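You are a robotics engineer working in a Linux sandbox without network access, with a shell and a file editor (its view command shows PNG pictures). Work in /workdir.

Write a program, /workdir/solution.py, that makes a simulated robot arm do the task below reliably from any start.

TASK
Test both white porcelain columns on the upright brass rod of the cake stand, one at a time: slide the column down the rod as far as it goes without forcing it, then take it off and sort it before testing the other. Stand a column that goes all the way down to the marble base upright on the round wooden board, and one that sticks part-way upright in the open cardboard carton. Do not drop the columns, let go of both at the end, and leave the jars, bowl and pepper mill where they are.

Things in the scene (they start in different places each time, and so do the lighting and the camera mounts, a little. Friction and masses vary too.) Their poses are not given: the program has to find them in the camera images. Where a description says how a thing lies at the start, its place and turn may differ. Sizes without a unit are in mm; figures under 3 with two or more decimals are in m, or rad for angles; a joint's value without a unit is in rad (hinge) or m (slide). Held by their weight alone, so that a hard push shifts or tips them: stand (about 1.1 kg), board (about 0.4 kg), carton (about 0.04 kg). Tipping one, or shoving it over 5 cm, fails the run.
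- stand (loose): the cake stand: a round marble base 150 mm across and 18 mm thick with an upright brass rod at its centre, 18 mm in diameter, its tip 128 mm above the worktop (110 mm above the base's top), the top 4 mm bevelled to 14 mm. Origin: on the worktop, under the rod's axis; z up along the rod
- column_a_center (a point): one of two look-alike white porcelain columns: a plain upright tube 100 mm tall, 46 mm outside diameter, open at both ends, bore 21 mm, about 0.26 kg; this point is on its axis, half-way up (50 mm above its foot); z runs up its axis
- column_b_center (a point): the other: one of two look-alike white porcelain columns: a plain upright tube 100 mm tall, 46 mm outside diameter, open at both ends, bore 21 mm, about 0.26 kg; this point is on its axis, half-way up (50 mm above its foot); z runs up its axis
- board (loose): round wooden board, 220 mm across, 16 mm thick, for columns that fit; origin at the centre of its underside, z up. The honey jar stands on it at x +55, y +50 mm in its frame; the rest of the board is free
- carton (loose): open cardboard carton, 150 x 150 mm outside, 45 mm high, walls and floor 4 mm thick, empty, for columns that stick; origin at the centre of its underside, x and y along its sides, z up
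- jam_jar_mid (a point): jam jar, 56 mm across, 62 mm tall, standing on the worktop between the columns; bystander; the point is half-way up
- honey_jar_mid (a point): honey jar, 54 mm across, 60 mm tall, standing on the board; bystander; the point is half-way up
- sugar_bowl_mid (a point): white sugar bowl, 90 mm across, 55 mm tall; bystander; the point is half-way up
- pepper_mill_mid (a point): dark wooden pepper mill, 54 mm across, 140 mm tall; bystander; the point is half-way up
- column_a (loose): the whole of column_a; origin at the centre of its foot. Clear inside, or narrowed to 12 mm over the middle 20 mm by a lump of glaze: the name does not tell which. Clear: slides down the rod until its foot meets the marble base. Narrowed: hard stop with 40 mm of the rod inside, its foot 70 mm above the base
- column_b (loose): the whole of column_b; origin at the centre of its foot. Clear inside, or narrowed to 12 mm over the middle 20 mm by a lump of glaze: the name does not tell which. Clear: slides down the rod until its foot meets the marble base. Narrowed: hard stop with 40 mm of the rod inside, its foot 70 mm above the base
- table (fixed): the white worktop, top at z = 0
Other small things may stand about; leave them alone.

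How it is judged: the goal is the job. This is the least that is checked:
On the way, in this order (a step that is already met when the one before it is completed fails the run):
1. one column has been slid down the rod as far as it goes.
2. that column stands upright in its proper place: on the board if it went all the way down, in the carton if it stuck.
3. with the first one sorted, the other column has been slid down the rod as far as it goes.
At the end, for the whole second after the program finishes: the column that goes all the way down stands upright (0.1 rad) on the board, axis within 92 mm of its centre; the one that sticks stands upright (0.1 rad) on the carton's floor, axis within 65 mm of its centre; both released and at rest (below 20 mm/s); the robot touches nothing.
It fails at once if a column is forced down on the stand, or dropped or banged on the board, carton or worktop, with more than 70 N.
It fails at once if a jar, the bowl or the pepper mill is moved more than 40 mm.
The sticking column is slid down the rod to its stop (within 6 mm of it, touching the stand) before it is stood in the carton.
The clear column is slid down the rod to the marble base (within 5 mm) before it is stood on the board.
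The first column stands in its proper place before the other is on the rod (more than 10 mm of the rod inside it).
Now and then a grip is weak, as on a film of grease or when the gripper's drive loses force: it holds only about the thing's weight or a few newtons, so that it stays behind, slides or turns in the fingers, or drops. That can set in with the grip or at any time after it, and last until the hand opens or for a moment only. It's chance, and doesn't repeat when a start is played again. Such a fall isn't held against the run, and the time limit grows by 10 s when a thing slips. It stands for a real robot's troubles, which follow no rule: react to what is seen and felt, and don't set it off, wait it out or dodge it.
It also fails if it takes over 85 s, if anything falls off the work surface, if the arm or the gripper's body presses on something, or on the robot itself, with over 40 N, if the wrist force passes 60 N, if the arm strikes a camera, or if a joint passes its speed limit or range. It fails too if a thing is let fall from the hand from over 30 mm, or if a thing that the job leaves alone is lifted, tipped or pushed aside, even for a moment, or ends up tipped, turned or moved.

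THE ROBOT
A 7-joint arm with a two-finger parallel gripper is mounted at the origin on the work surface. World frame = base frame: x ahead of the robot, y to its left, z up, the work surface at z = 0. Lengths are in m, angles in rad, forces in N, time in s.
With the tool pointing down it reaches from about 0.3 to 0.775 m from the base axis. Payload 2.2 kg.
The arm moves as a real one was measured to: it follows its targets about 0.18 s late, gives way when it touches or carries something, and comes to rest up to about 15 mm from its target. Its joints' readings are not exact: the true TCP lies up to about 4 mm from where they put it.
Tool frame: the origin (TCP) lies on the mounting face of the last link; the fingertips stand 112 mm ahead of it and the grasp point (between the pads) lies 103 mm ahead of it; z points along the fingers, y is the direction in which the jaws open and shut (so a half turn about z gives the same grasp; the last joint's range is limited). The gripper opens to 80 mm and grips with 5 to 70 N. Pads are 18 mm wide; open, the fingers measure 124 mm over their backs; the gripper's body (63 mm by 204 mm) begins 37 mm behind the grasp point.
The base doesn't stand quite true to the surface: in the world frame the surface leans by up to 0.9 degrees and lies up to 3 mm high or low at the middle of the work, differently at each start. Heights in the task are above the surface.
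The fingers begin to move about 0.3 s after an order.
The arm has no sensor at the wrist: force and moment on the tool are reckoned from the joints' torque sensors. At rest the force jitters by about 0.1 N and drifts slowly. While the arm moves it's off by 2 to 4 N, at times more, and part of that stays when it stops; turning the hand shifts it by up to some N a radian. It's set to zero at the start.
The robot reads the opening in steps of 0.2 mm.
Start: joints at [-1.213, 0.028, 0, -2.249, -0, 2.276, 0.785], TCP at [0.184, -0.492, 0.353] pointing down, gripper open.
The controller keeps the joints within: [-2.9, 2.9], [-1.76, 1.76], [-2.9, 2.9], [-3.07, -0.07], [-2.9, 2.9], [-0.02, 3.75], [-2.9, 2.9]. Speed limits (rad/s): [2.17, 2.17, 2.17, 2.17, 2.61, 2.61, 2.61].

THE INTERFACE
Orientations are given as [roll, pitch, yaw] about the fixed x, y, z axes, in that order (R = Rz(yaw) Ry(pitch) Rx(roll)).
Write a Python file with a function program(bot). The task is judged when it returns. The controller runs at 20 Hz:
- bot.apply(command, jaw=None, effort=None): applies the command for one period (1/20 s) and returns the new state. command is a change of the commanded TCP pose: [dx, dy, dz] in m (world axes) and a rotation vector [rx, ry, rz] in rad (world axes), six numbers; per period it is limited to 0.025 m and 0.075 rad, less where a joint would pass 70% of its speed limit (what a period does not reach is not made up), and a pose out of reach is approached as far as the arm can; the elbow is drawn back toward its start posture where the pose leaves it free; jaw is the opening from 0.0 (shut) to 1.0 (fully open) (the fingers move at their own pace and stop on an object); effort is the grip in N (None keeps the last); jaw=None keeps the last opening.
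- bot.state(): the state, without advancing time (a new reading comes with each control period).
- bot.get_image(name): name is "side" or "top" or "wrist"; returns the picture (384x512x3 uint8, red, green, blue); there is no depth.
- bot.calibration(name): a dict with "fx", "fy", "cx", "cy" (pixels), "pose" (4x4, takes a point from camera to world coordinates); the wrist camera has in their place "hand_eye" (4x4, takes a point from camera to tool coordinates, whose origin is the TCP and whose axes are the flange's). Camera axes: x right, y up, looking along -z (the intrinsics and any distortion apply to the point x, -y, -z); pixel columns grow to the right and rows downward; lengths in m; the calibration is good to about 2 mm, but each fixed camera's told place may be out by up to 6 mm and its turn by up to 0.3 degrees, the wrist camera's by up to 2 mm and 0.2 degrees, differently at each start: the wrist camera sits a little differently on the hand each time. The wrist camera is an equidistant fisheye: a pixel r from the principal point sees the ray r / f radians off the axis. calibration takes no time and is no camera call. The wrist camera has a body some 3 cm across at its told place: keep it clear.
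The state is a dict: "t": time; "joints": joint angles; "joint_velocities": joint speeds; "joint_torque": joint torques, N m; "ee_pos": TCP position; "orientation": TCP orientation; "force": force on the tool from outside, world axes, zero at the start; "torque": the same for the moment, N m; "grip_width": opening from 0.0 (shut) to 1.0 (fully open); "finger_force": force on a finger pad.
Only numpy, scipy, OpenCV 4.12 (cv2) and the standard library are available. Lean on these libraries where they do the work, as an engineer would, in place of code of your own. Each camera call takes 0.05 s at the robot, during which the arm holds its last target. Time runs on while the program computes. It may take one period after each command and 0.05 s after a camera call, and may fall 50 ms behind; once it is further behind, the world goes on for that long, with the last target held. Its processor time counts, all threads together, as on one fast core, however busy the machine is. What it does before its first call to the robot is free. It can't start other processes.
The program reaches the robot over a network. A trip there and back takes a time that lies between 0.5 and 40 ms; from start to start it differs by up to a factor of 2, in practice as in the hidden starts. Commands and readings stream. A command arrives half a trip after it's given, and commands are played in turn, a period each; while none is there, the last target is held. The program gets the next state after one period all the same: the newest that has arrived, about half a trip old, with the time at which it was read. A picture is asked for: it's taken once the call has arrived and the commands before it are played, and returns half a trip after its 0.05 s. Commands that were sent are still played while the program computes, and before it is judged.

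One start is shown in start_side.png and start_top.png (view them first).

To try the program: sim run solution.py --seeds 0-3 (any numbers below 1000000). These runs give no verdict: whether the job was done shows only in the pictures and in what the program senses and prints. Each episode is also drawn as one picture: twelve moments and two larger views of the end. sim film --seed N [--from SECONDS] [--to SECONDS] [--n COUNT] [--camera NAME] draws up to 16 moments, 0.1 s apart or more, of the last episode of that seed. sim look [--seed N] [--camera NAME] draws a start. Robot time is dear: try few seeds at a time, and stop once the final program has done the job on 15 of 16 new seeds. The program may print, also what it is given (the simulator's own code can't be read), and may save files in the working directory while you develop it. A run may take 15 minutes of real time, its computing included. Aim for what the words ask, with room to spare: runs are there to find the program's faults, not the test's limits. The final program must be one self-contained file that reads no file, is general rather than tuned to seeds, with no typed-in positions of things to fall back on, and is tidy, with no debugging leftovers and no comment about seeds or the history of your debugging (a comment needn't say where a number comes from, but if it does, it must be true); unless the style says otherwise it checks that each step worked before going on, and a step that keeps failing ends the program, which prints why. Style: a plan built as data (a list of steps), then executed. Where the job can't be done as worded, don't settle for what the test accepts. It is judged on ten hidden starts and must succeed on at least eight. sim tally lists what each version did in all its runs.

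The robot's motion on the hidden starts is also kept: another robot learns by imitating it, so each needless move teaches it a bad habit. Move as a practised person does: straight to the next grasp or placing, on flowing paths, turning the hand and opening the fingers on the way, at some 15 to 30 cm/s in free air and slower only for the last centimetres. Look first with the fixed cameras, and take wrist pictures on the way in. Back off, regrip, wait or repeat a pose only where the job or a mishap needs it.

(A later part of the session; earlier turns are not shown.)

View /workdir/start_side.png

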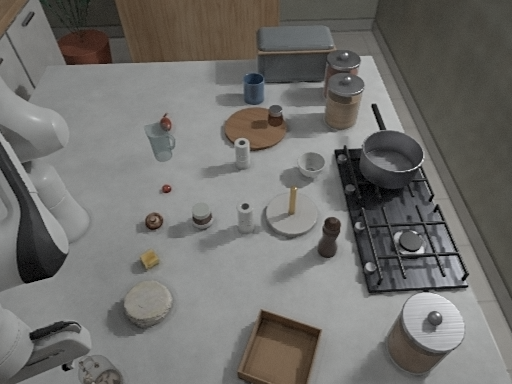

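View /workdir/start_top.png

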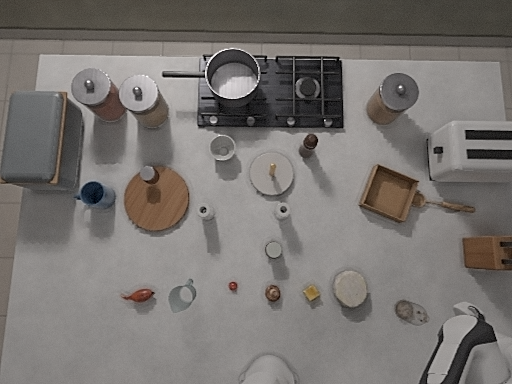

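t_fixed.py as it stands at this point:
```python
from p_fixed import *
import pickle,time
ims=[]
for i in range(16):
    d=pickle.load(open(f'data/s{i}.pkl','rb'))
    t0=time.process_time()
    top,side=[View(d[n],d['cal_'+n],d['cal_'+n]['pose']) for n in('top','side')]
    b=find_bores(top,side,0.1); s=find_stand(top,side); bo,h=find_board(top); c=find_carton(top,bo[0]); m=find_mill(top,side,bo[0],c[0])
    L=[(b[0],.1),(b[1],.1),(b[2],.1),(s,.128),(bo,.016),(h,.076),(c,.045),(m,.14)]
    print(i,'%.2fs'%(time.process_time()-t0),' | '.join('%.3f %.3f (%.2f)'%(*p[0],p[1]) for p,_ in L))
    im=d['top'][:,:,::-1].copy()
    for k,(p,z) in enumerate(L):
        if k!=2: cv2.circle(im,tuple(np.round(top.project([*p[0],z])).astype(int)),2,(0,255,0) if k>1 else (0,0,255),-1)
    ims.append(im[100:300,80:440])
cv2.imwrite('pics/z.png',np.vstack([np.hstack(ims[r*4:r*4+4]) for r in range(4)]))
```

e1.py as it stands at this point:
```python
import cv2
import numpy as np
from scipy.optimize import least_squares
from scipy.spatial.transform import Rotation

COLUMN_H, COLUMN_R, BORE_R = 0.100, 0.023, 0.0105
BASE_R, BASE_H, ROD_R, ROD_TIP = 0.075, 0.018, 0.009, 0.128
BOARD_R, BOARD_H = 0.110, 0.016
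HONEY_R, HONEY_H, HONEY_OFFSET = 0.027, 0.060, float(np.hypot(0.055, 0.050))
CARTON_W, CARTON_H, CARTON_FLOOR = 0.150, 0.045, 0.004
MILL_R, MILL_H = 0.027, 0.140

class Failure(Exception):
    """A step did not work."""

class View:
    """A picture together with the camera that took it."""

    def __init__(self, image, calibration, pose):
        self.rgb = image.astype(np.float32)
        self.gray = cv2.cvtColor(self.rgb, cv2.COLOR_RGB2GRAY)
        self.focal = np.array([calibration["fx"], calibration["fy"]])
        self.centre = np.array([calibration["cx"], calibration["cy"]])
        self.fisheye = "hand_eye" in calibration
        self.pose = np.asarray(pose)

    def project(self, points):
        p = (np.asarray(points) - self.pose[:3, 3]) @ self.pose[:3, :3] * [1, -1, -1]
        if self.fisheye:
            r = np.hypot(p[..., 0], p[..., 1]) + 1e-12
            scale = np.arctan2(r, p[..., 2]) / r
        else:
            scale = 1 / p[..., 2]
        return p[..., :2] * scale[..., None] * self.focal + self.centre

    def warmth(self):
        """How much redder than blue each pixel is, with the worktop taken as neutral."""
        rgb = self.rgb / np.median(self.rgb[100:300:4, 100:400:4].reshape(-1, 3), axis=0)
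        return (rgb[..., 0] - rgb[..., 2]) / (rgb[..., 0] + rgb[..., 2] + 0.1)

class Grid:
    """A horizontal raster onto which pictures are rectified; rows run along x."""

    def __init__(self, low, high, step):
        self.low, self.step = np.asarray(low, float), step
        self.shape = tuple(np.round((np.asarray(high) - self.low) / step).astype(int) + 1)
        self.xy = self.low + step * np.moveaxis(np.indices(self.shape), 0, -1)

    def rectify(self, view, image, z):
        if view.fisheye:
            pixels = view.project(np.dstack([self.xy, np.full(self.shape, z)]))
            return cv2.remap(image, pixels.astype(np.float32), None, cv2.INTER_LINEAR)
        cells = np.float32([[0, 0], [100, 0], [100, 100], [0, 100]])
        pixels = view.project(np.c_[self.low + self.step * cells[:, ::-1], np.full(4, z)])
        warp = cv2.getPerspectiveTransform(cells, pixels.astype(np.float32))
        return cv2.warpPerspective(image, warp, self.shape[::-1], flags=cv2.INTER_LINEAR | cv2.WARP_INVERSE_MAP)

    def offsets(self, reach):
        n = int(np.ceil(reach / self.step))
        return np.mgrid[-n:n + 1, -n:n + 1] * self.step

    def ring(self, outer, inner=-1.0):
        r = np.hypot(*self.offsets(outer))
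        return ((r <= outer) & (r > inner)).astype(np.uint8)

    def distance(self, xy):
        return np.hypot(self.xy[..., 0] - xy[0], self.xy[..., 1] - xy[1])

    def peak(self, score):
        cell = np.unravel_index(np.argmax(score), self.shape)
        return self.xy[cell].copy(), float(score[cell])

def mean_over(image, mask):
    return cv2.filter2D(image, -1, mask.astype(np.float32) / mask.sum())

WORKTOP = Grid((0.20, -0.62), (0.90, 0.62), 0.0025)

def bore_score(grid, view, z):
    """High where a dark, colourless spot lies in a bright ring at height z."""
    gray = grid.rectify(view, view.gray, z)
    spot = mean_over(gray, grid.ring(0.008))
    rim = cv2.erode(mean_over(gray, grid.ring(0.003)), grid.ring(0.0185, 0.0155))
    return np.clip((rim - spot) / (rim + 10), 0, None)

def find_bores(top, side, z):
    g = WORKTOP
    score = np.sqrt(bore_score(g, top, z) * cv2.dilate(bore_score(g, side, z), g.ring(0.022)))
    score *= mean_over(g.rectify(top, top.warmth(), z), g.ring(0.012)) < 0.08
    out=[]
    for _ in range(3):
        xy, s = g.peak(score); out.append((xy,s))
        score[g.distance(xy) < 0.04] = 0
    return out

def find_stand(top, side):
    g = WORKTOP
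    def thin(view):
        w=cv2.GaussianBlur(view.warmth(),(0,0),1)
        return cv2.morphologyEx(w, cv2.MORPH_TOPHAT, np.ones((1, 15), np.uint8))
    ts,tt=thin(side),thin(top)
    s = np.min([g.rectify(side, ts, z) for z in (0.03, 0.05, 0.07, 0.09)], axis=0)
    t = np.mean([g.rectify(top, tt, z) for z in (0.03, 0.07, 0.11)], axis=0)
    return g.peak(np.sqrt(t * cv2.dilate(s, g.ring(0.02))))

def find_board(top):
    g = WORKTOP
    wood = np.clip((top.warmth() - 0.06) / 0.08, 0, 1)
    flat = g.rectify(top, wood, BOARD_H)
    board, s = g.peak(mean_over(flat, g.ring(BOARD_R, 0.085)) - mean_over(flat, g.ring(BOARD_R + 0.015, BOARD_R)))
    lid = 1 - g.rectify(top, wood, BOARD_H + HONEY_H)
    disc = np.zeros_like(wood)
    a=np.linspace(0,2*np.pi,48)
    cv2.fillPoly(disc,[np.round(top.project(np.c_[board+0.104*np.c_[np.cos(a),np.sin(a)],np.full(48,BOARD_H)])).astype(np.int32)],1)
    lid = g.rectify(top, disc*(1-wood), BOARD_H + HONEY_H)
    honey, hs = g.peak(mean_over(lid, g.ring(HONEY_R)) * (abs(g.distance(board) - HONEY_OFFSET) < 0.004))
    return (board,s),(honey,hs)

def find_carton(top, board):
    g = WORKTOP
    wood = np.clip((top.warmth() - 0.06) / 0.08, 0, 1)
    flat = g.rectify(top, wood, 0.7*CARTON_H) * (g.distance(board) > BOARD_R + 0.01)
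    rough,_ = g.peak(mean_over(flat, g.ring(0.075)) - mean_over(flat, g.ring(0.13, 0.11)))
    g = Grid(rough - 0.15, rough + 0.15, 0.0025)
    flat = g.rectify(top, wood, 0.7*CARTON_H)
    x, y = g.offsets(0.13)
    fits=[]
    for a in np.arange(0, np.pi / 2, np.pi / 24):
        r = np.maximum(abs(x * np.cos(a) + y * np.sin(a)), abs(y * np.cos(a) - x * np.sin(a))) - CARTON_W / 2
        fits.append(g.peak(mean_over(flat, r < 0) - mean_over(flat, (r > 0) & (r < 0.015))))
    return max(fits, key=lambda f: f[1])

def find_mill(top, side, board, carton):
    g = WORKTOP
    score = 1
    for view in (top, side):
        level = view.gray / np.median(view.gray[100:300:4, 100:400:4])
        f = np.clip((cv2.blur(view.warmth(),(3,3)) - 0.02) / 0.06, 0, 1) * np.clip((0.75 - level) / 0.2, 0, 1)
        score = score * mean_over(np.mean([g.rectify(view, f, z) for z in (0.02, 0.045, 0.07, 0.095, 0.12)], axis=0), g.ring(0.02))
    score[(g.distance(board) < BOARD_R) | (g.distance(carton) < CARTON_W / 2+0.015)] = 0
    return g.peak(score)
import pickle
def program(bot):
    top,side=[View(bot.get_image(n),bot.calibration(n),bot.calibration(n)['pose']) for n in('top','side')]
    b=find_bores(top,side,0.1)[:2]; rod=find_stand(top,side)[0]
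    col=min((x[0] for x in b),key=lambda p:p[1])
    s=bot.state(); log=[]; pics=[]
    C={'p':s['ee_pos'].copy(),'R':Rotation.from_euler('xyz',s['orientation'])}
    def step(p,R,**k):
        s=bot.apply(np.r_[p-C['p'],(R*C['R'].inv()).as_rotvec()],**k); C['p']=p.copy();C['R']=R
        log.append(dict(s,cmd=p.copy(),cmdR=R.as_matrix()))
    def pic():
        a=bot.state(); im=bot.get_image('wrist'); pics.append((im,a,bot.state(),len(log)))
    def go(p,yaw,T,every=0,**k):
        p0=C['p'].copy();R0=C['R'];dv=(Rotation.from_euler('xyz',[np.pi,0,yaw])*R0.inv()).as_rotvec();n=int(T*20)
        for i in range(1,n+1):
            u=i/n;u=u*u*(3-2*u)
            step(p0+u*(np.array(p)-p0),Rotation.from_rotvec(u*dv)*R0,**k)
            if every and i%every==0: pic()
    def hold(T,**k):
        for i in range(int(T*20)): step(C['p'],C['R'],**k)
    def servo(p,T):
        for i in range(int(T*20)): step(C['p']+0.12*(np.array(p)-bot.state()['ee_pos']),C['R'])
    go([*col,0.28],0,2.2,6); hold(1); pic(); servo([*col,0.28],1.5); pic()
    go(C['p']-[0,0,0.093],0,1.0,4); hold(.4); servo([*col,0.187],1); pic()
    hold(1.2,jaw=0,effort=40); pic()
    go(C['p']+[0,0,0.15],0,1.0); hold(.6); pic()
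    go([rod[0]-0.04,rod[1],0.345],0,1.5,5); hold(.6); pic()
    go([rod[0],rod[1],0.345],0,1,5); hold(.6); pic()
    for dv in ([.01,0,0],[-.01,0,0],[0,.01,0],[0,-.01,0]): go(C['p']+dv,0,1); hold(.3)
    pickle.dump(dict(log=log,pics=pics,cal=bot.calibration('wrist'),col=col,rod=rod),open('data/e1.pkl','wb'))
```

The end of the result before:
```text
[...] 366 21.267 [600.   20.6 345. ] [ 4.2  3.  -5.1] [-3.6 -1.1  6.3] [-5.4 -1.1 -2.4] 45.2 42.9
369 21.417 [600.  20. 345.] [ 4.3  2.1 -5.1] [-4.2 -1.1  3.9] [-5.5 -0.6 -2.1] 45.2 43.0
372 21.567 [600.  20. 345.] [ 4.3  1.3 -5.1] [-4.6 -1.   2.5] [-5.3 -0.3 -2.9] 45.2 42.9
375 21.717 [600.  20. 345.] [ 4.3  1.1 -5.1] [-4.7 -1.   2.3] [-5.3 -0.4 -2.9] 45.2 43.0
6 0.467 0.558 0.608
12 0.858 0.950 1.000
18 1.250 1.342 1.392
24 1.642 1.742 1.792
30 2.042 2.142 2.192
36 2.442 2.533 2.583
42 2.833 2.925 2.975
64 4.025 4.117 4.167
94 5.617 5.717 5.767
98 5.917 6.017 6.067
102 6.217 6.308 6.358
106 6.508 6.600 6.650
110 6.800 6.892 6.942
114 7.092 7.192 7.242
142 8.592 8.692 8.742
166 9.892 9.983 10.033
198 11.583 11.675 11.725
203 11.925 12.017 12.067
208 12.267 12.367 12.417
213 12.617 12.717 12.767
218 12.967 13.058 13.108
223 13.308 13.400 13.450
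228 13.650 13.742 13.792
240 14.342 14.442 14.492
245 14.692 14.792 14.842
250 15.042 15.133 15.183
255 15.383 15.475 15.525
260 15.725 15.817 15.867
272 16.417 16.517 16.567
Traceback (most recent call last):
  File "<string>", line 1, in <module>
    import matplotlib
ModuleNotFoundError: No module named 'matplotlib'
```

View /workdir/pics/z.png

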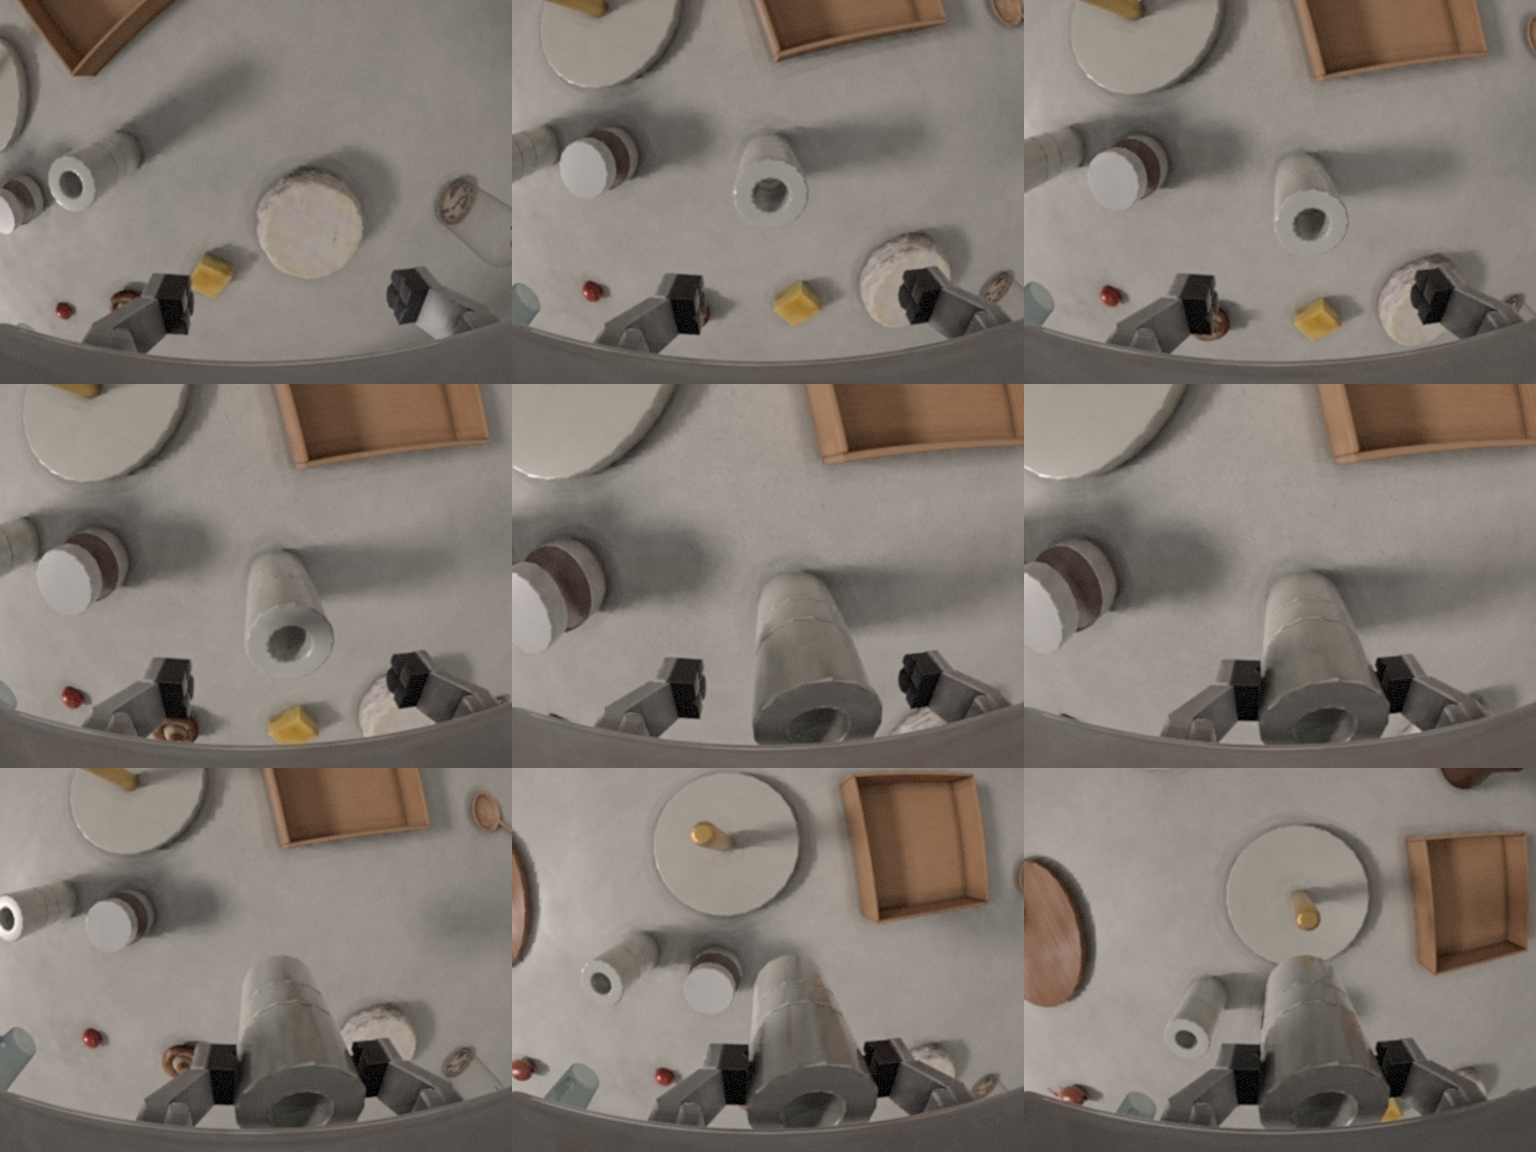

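```bash
cd /workdir; cat > kin.py <<'E'
import numpy as np
from scipy.spatial.transform import Rotation
LINKS = [(0, 0.333, 0), (0, 0, -1), (0, 0.316, 1), (0.0825, 0, 1), (-0.0825, 0.384, -1), (0, 0, 1), (0.088, 0.107, 1)]
def fk(q):
    T=np.eye(4);ax=[];o=[]
    for (a,d,al),t in zip(LINKS,q):
        ca,sa,c,s=1-abs(al),al,np.cos(t),np.sin(t)
        T=T@np.array([[c,-s,0,a],[s*ca,c*ca,-sa,-d*sa],[s*sa,c*sa,ca,d*ca],[0,0,0,1]])
        ax.append(T[:3,2]);o.append(T[:3,3])
    ax=np.array(ax);return T,np.vstack([np.cross(ax,T[:3,3]-np.array(o)).T,ax.T])
E
cat > plot.py <<'E'
import numpy as np,cv2
def plot(rows,t,fn='pics/z.png',W=1500,H=170):
    out=[];C=[(0,0,220),(0,150,0),(220,0,0),(0,0,0),(200,0,200),(0,160,200),(160,160,0)]
    for name,Y in rows:
        Y=np.array(Y,float).reshape(len(t),-1);im=np.full((H,W,3),255,np.uint8);lo,hi=np.nanmin(Y),np.nanmax(Y)+1e-9
        X=(np.array(t)-t[0])/(t[-1]-t[0])*(W-1);f=lambda y:(H-5-(y-lo)/(hi-lo)*(H-10))
        for s in range(int(t[0])+1,int(t[-1])+1):
            x=int((s-t[0])/(t[-1]-t[0])*(W-1));cv2.line(im,(x,0),(x,H),(230,230,230));cv2.putText(im,str(s),(x,H-3),0,.35,(0,0,0))
        st=10**np.floor(np.log10((hi-lo)/2.5));st*=(5 if (hi-lo)/st>14 else 2 if (hi-lo)/st>7 else 1)
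        for v in np.arange(np.ceil(lo/st),np.floor(hi/st)+1)*st:
            cv2.line(im,(0,int(f(v))),(W,int(f(v))),(225,225,225) if abs(v)>1e-9 else (150,150,150));cv2.putText(im,'%g'%v,(W-35,int(f(v))),0,.35,(0,0,0))
        for k in range(Y.shape[1]): cv2.polylines(im,[np.c_[X,f(Y[:,k])].astype(np.int32)],False,C[k%7],1,cv2.LINE_AA)
        cv2.putText(im,name,(5,14),0,.5,(0,0,0));im[-1]=0;out.append(im)
    cv2.imwrite(fn,np.vstack(out))
E
python3 - <<'E'
from kin import *;from plot import *
import pickle
d=pickle.load(open('data/e1.pkl','rb'));L=d['log']
T,_=fk(L[100]['joints']);print(T[:3,3]-L[100]['ee_pos'],(Rotation.from_matrix(T[:3,:3]).inv()*Rotation.from_euler('xyz',L[100]['orientation'])).as_rotvec())
off=Rotation.from_matrix(T[:3,:3]).inv()*Rotation.from_euler('xyz',L[100]['orientation'])
q0=np.array([-1.213, 0.028, 0, -2.249, -0, 2.276, 0.785]);E=[]
for s in L:
    T,J=fk(s['joints']);e=np.r_[s['cmd']-s['ee_pos'],(Rotation.from_matrix(s['cmdR'])*Rotation.from_euler('xyz',s['orientation']).inv()).as_rotvec()]
    E.append(np.linalg.pinv(J)@e)
E=np.array(E);V=np.array([s['joint_velocities'] for s in L]);t=[s['t'] for s in L]
print(L[60]['joints'],L[160]['joints'],L[-1]['joints'])
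plot([('q%d err(red) vel*.15(green)'%(j+1),np.clip(np.c_[E[:,j],V[:,j]*.15]*1e3,-50,50)) for j in range(7)],t)
E
```

View /workdir/pics/z.png

```text
[-1.66533454e-16 -4.02455846e-16  0.00000000e+00] [ 2.14349276e-15 -4.47701384e-16 -7.85397007e-01]
[-0.5262398  -0.06072529  0.2740089  -2.57832138  0.03135142  2.51549379
  0.53646558] [-0.31654076  0.21756459  0.05192525 -2.55846518 -0.02379453  2.76729067
  0.53640489] [ 0.01783293  0.26473339  0.0184279  -1.96416891 -0.01205829  2.22970209
  0.82613361]
```

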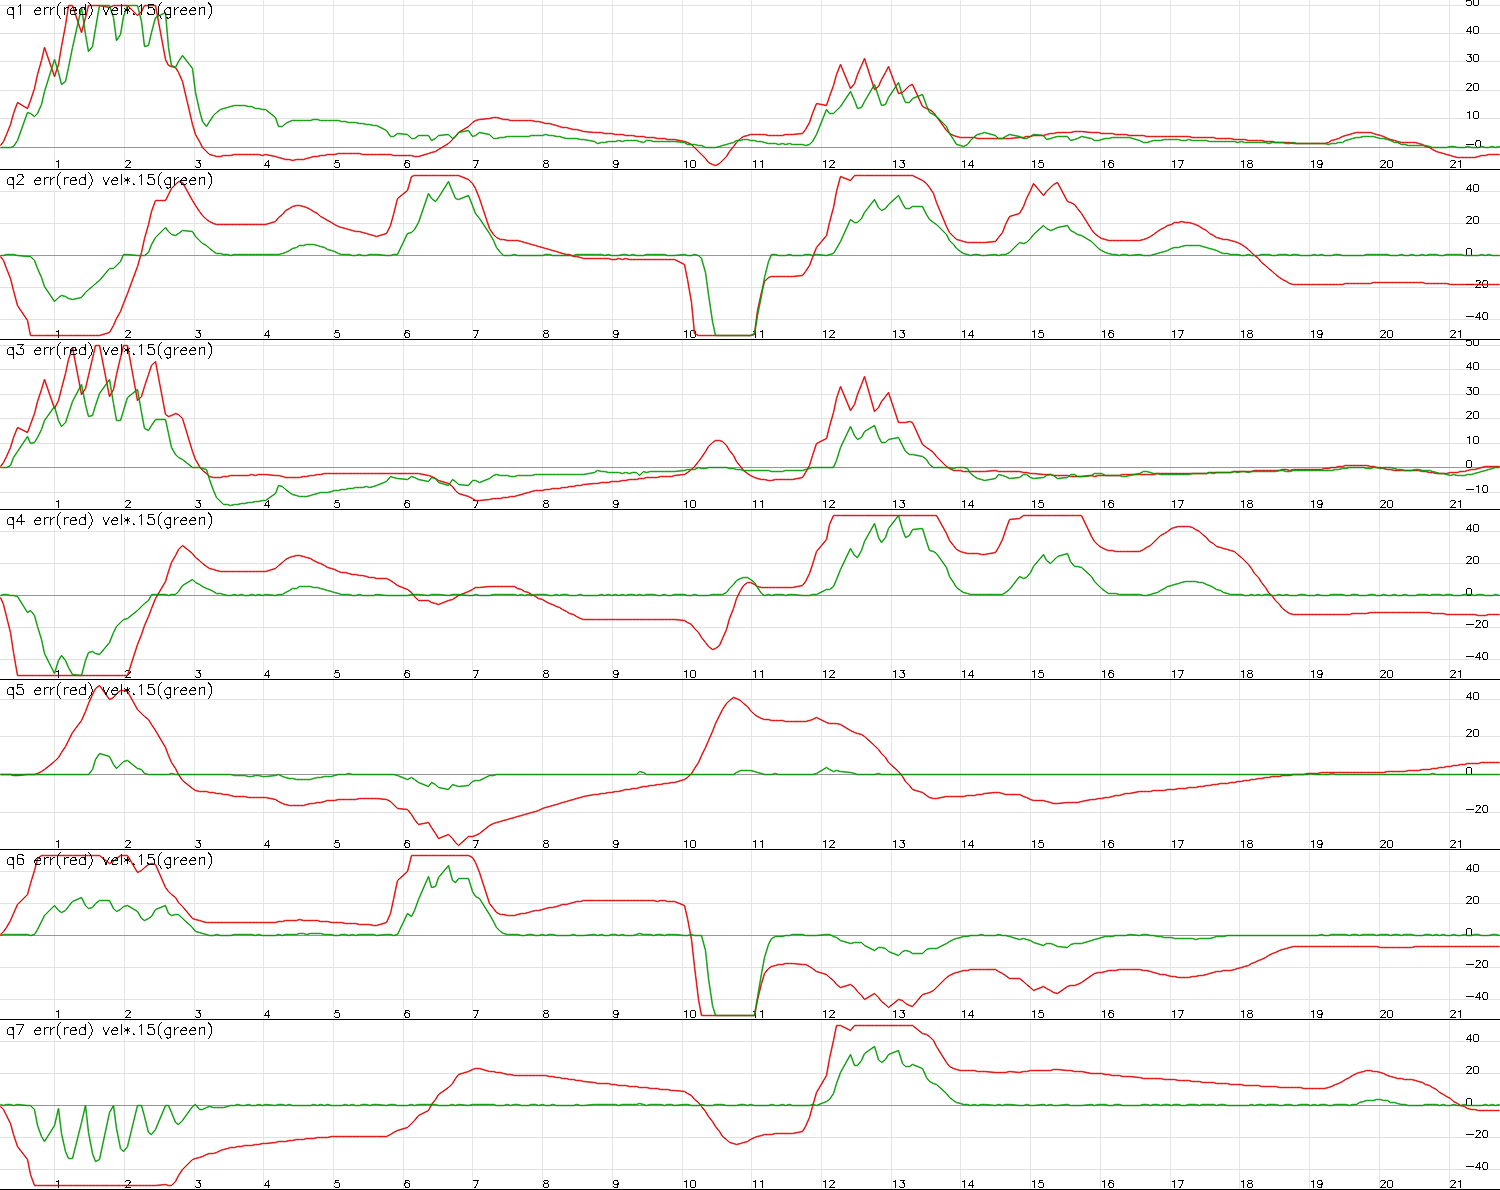

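```bash
cd /workdir; cat > ident.py <<'E'
from kin import *;from plot import *
import pickle,sys
from scipy.optimize import least_squares
np.set_printoptions(precision=3,suppress=True,linewidth=200)
d=pickle.load(open('data/e1.pkl','rb'));L=d['log']
off=Rotation.from_rotvec([0,0,-np.pi/4]).as_matrix()
q0=np.array([-1.213, 0.028, 0, -2.249, -0, 2.276, 0.785])
Q=np.array([s['joints'] for s in L]);V=np.array([s['joint_velocities'] for s in L]);t=np.array([s['t'] for s in L])
def targets(g):
    q=L[0]['joints'].copy();out=[]
    for s in L:
        T,J=fk(q);q=q+g*(np.eye(7)-np.linalg.pinv(J)@J)@(q0-q)
        for _ in range(3):
            T,J=fk(q);e=np.r_[s['cmd']-T[:3,3],Rotation.from_matrix(s['cmdR']@(T[:3,:3]@off).T).as_rotvec()];q=q+np.linalg.pinv(J)@e
        out.append(q)
    return np.array(out)
r={g:np.abs((targets(g)-Q)[50:,2]).mean() for g in (.01,.015,.0175,.02,.025,.03)};print(r)
QT=targets(min(r,key=r.get));Js=np.array([fk(q)[1] for q in Q])
E=np.vstack([QT[:1],QT[:-1]])-Q
load=np.where(t>10.3,2.55,0)
def tau(p):
    kx,kr=p[:2];kq=p[2:9];dq=p[9:16];dx,dr=p[16:18]
    w=np.einsum('nij,nj->ni',Js,E)*np.r_[[kx]*3,[kr]*3]-np.einsum('nij,nj->ni',Js,V)*np.r_[[dx]*3,[dr]*3];w[:,2]-=load
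    return np.einsum('nij,ni->nj',Js,w)+E*kq-V*dq
p0=np.r_[750,15,40,30,50,25,35,25,10,4,6,5,5,3,2,1,37,2.]
p1=p0.copy();p1[0]=400
plot([('q%d'%(j+1),np.clip(np.c_[tau(p0)[:,j],np.tanh(V[:,j]/.02),tau(p1)[:,j]],-3,3)) for j in range(7)],t)
E
python3 ident.py
```

View /workdir/pics/z.png

```text
{0.01: np.float64(0.4185915044274528), 0.015: np.float64(0.41573633516386055), 0.0175: np.float64(0.4146133521672495), 0.02: np.float64(0.41366383501760184), 0.025: np.float64(0.41217823498154454), 0.03: np.float64(0.4110952616737018)}
```

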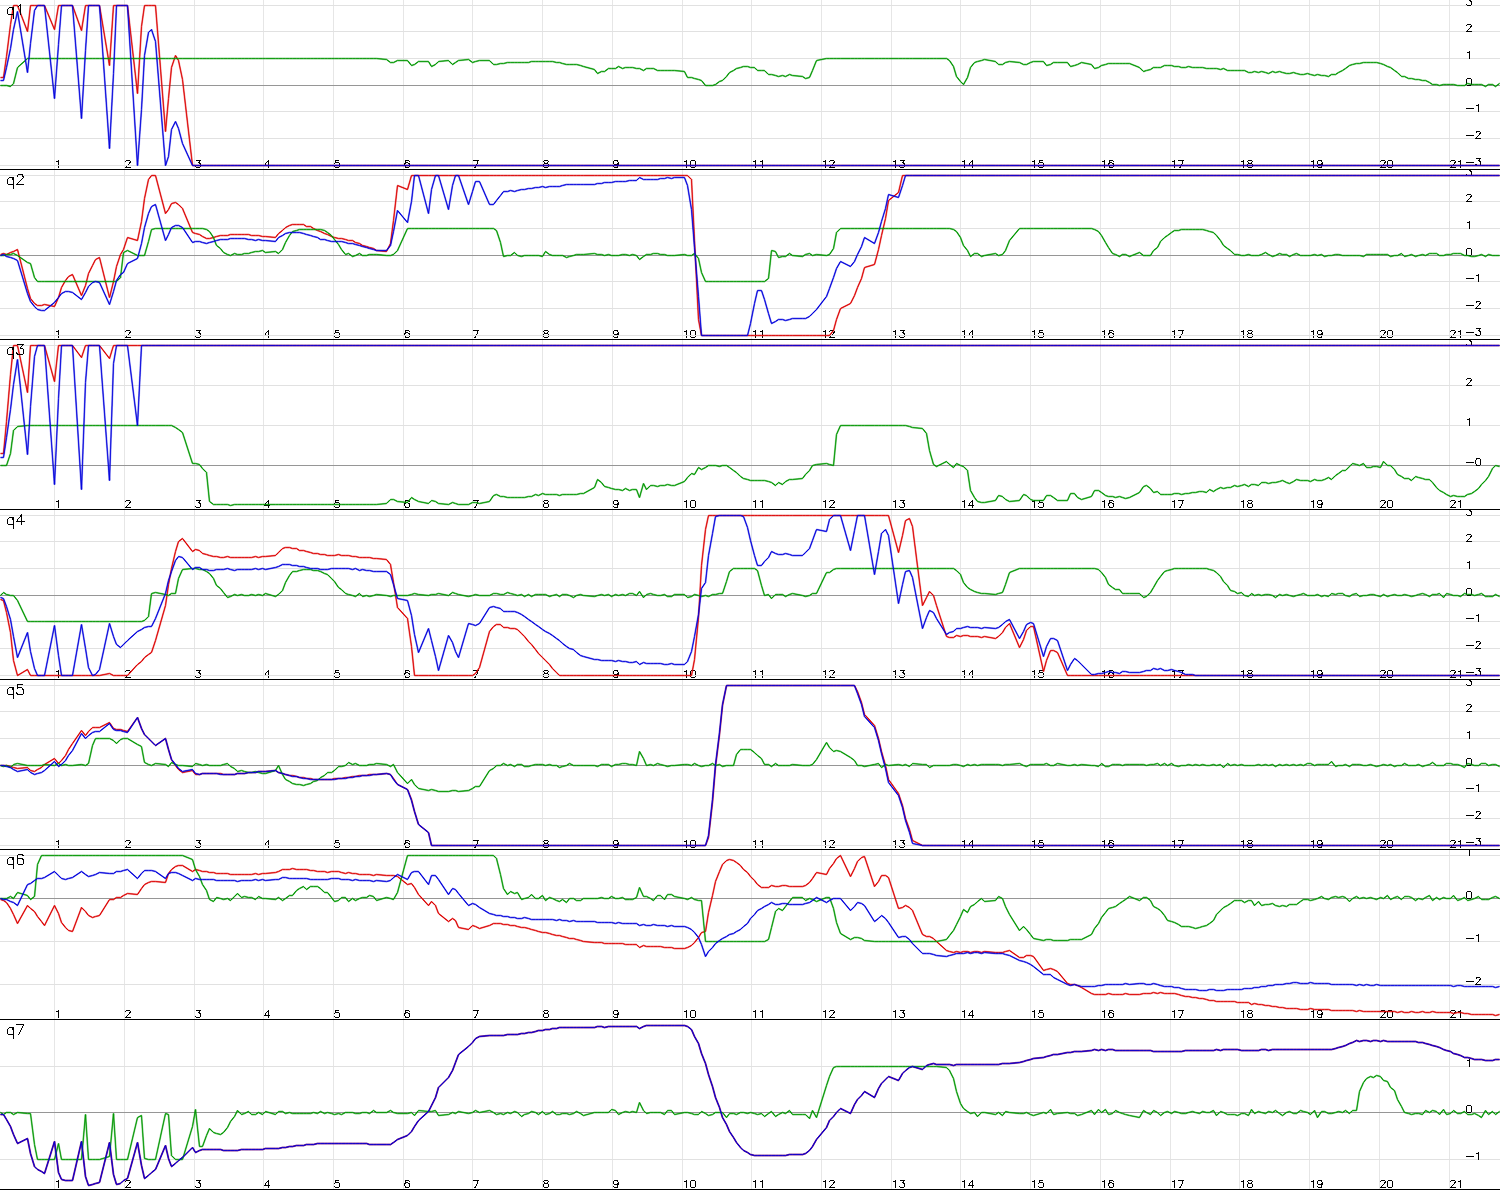

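```bash
cd /workdir; sed -i 's/@(q0-q)/@((q0-q)*np.array([0,0,1,0,0,0,0]))/; s/for g in (.01,.015,.0175,.02,.025,.03)/for g in (.02,.025,.03,.035,.04,.05)/' ident.py; python3 ident.py
```

View /workdir/pics/z.png

```text
{0.02: np.float64(0.05505506163589132), 0.025: np.float64(0.025194069346778876), 0.03: np.float64(0.007460117764318281), 0.035: np.float64(0.01510456479471536), 0.04: np.float64(0.025805110584553835), 0.05: np.float64(0.04159748305460501)}
```

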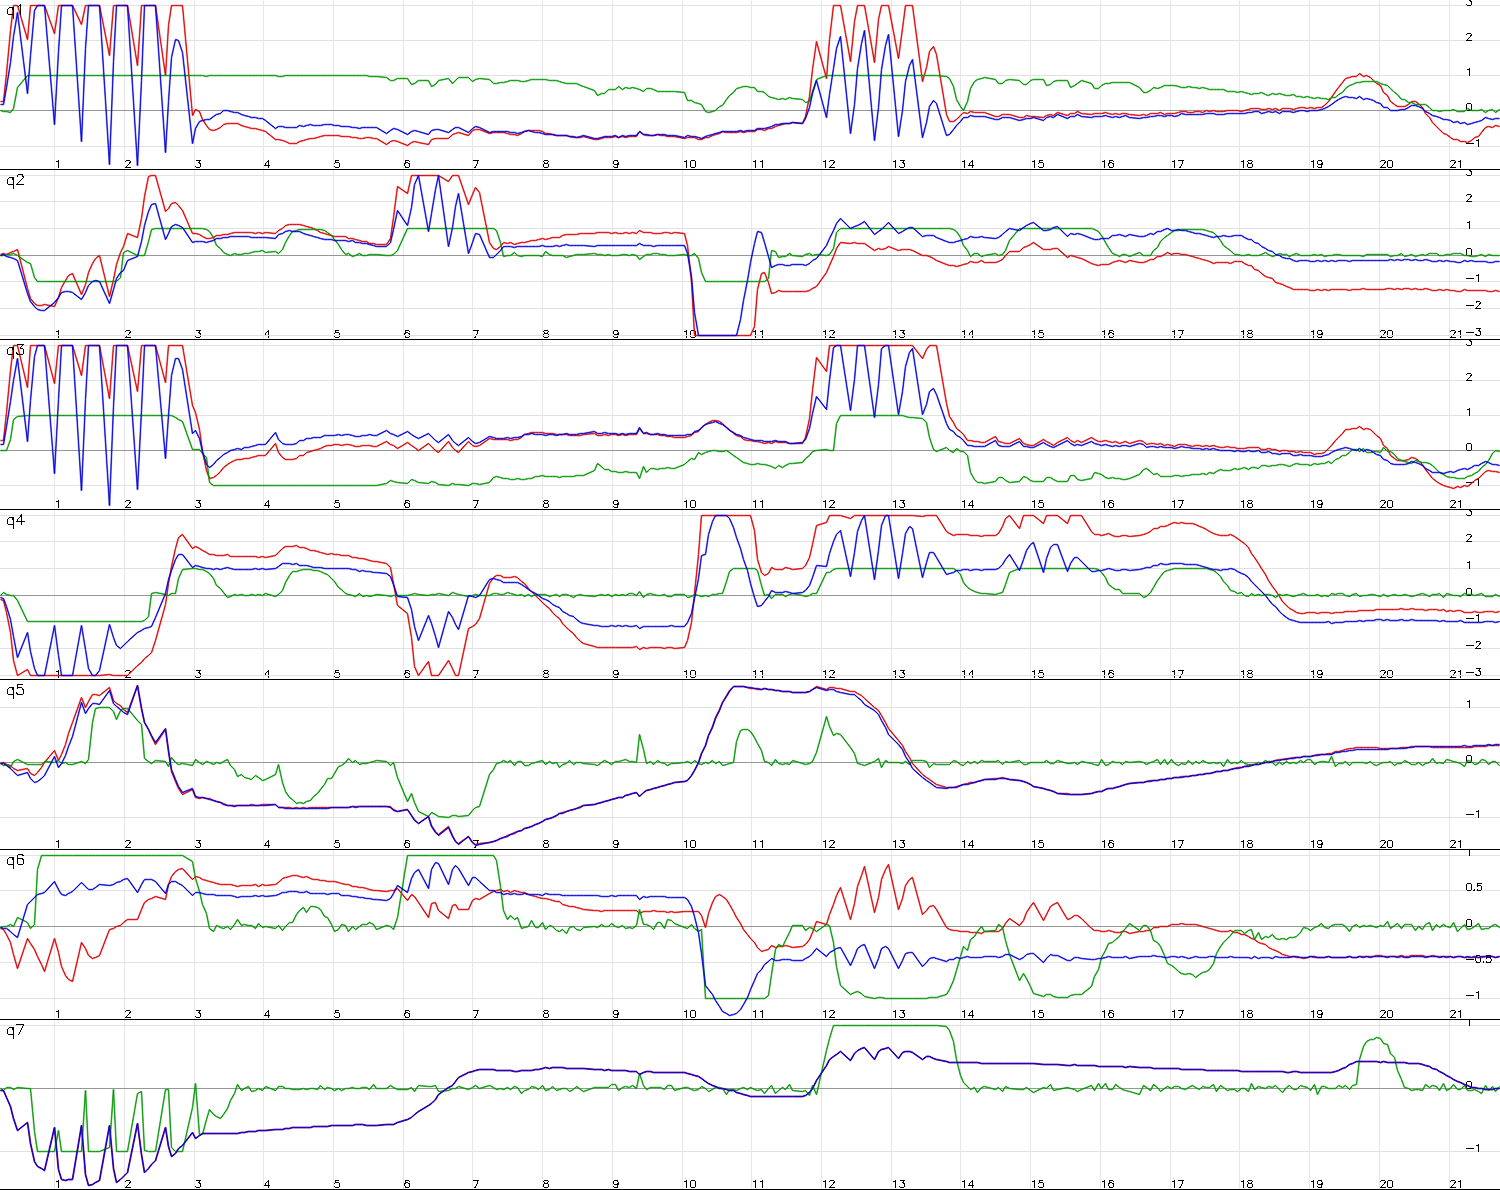

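```bash
cd /workdir; cat > surr.py <<'E'
from kin import *
import pickle
Ms=[4.97,.647,3.229,3.588,1.226,1.667,1.6];CO=[(0,0,-.05),(0,-.029,0),(.028,.039,-.067),(-.053,.104,.027),(-.012,.041,-.038),(.06,-.014,-.01),(0,0,0)]
In=[.02,.02,.03,.025,.02,.004,.008]
def dyn(q):
    T=np.eye(4);ax=[];o=[];M=np.eye(7)*.1
    for k,((a,d,al),t) in enumerate(zip(LINKS,q)):
        ca,sa,c,s=1-abs(al),al,np.cos(t),np.sin(t)
        T=T@np.array([[c,-s,0,a],[s*ca,c*ca,-sa,-d*sa],[s*sa,c*sa,ca,d*ca],[0,0,0,1]]);ax.append(T[:3,2]);o.append(T[:3,3])
        A=np.array(ax);Jv=np.cross(A,T[:3,:3]@CO[k]+T[:3,3]-np.array(o));M[:k+1,:k+1]+=Ms[k]*Jv@Jv.T+In[k]*A@A.T
    return M
off=Rotation.from_rotvec([0,0,-np.pi/4]).as_matrix()
class Sur:
    def __init__(s,f=(.4,.6,.4,1,.9,.45,.45),delay=.07,kx=400):
        s.q=np.array([-1.213, 0.0265, 0, -2.248, -0, 2.276, 0.785]);s.v=np.zeros(7);s.qt=s.q.copy();s.t=0;s.h=[(-9,s.q.copy())];s.f=np.array(f);s.delay=delay;s.load=0;s.kx=kx;s.fr=np.zeros(7)
    def run(s,T):
        dt=.01
        for i in range(int(round(T/dt))):
            if i%5==0:
                J=fk(s.q)[1];K=J.T@np.diag([s.kx]*3+[15]*3)@J+np.diag([40,30,50,25,35,25,10]);D=J.T@np.diag([37]*3+[2]*3)@J+np.diag([4,6,5,5,3,2,1]);M=dyn(s.q);A=np.linalg.inv(M+dt*D)
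            k=max(i for i in range(max(0,len(s.h)-6),len(s.h)) if s.h[i][0]+s.delay-.025<=s.t)
            u=min(1,(s.t-s.h[k][0]-s.delay+.025)/.05);qt=s.h[k][1]*u+(1-u)*s.h[max(k-1,0)][1]
            v=A@(M@s.v+dt*(K@(qt-s.q)-J[2]*s.load+s.fr))
            for _ in range(4):
                for j in range(7):
                    n=min(max(s.fr[j]-v[j]/A[j,j]/dt,-s.f[j]),s.f[j]);v+=A[:,j]*dt*(n-s.fr[j]);s.fr[j]=n
            s.v=v;s.q=s.q+dt*v;s.t+=dt
    def apply(s,c,jaw=None,effort=None):
        q=s.qt;T,J=fk(q);p=T[:3,3]+c[:3];R=Rotation.from_rotvec(c[3:]).as_matrix()@T[:3,:3]
        q=q+.031*(np.eye(7)-np.linalg.pinv(J)@J)[:,2]*-q[2]
        for _ in range(3):
            T,J=fk(q);q=q+np.linalg.pinv(J)@np.r_[p-T[:3,3],Rotation.from_matrix(R@T[:3,:3].T).as_rotvec()]
        s.qt=q;s.h.append((s.t,q));s.run(.05);return s.state()
    def state(s):
        T=fk(s.q)[0];return dict(t=s.t,joints=s.q.copy(),joint_velocities=s.v.copy(),ee_pos=T[:3,3],orientation=Rotation.from_matrix(T[:3,:3]@off).as_euler('xyz'),force=np.zeros(3),grip_width=1,finger_force=0)
    def get_image(s,n): s.run(.09)
if __name__=='__main__':
    L=pickle.load(open('data/e1.pkl','rb'))['log']
    def res(p):
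        b=Sur(p[:7],p[7],p[8]*400);st=b.state();P=st['ee_pos'];R=Rotation.from_euler('xyz',st['orientation']).as_matrix();r=[]
        for s in L:
            if s['t']-b.t>.07:b.run(s['t']-b.t-.05)
            b.load=p[9]*(b.t>10.25)
            st=b.apply(np.r_[s['cmd']-P,Rotation.from_matrix(s['cmdR']@R.T).as_rotvec()]);P=s['cmd'];R=s['cmdR']
            r.append(np.r_[st['ee_pos']-s['ee_pos'],.2*(Rotation.from_euler('xyz',st['orientation'])*Rotation.from_euler('xyz',s['orientation']).inv()).as_rotvec()])
        return np.array(r).ravel()*1e3
    p=np.array([.4,.6,.4,1,.9,.45,.45,.07,1,2.55]);print(res(p).reshape(-1,6).std(0))
    o=least_squares(res,p,diff_step=.03,max_nfev=8,x_scale=p);print(o.x,o.fun.reshape(-1,6).std(0))
E
time OMP_NUM_THREADS=1 python3 surr.py
```

```text
[1.73775902 3.71171035 3.13436875 0.76743823 0.40335104 2.10364018]
Traceback (most recent call last):
  File "/workdir/surr.py", line 48, in <module>
    o=least_squares(res,p,diff_step=.03,max_nfev=8,x_scale=p);print(o.x,o.fun.reshape(-1,6).std(0))
      ^^^^^^^^^^^^^
NameError: name 'least_squares' is not defined

real	0m0.952s
user	0m0.862s
sys	0m0.060s
```

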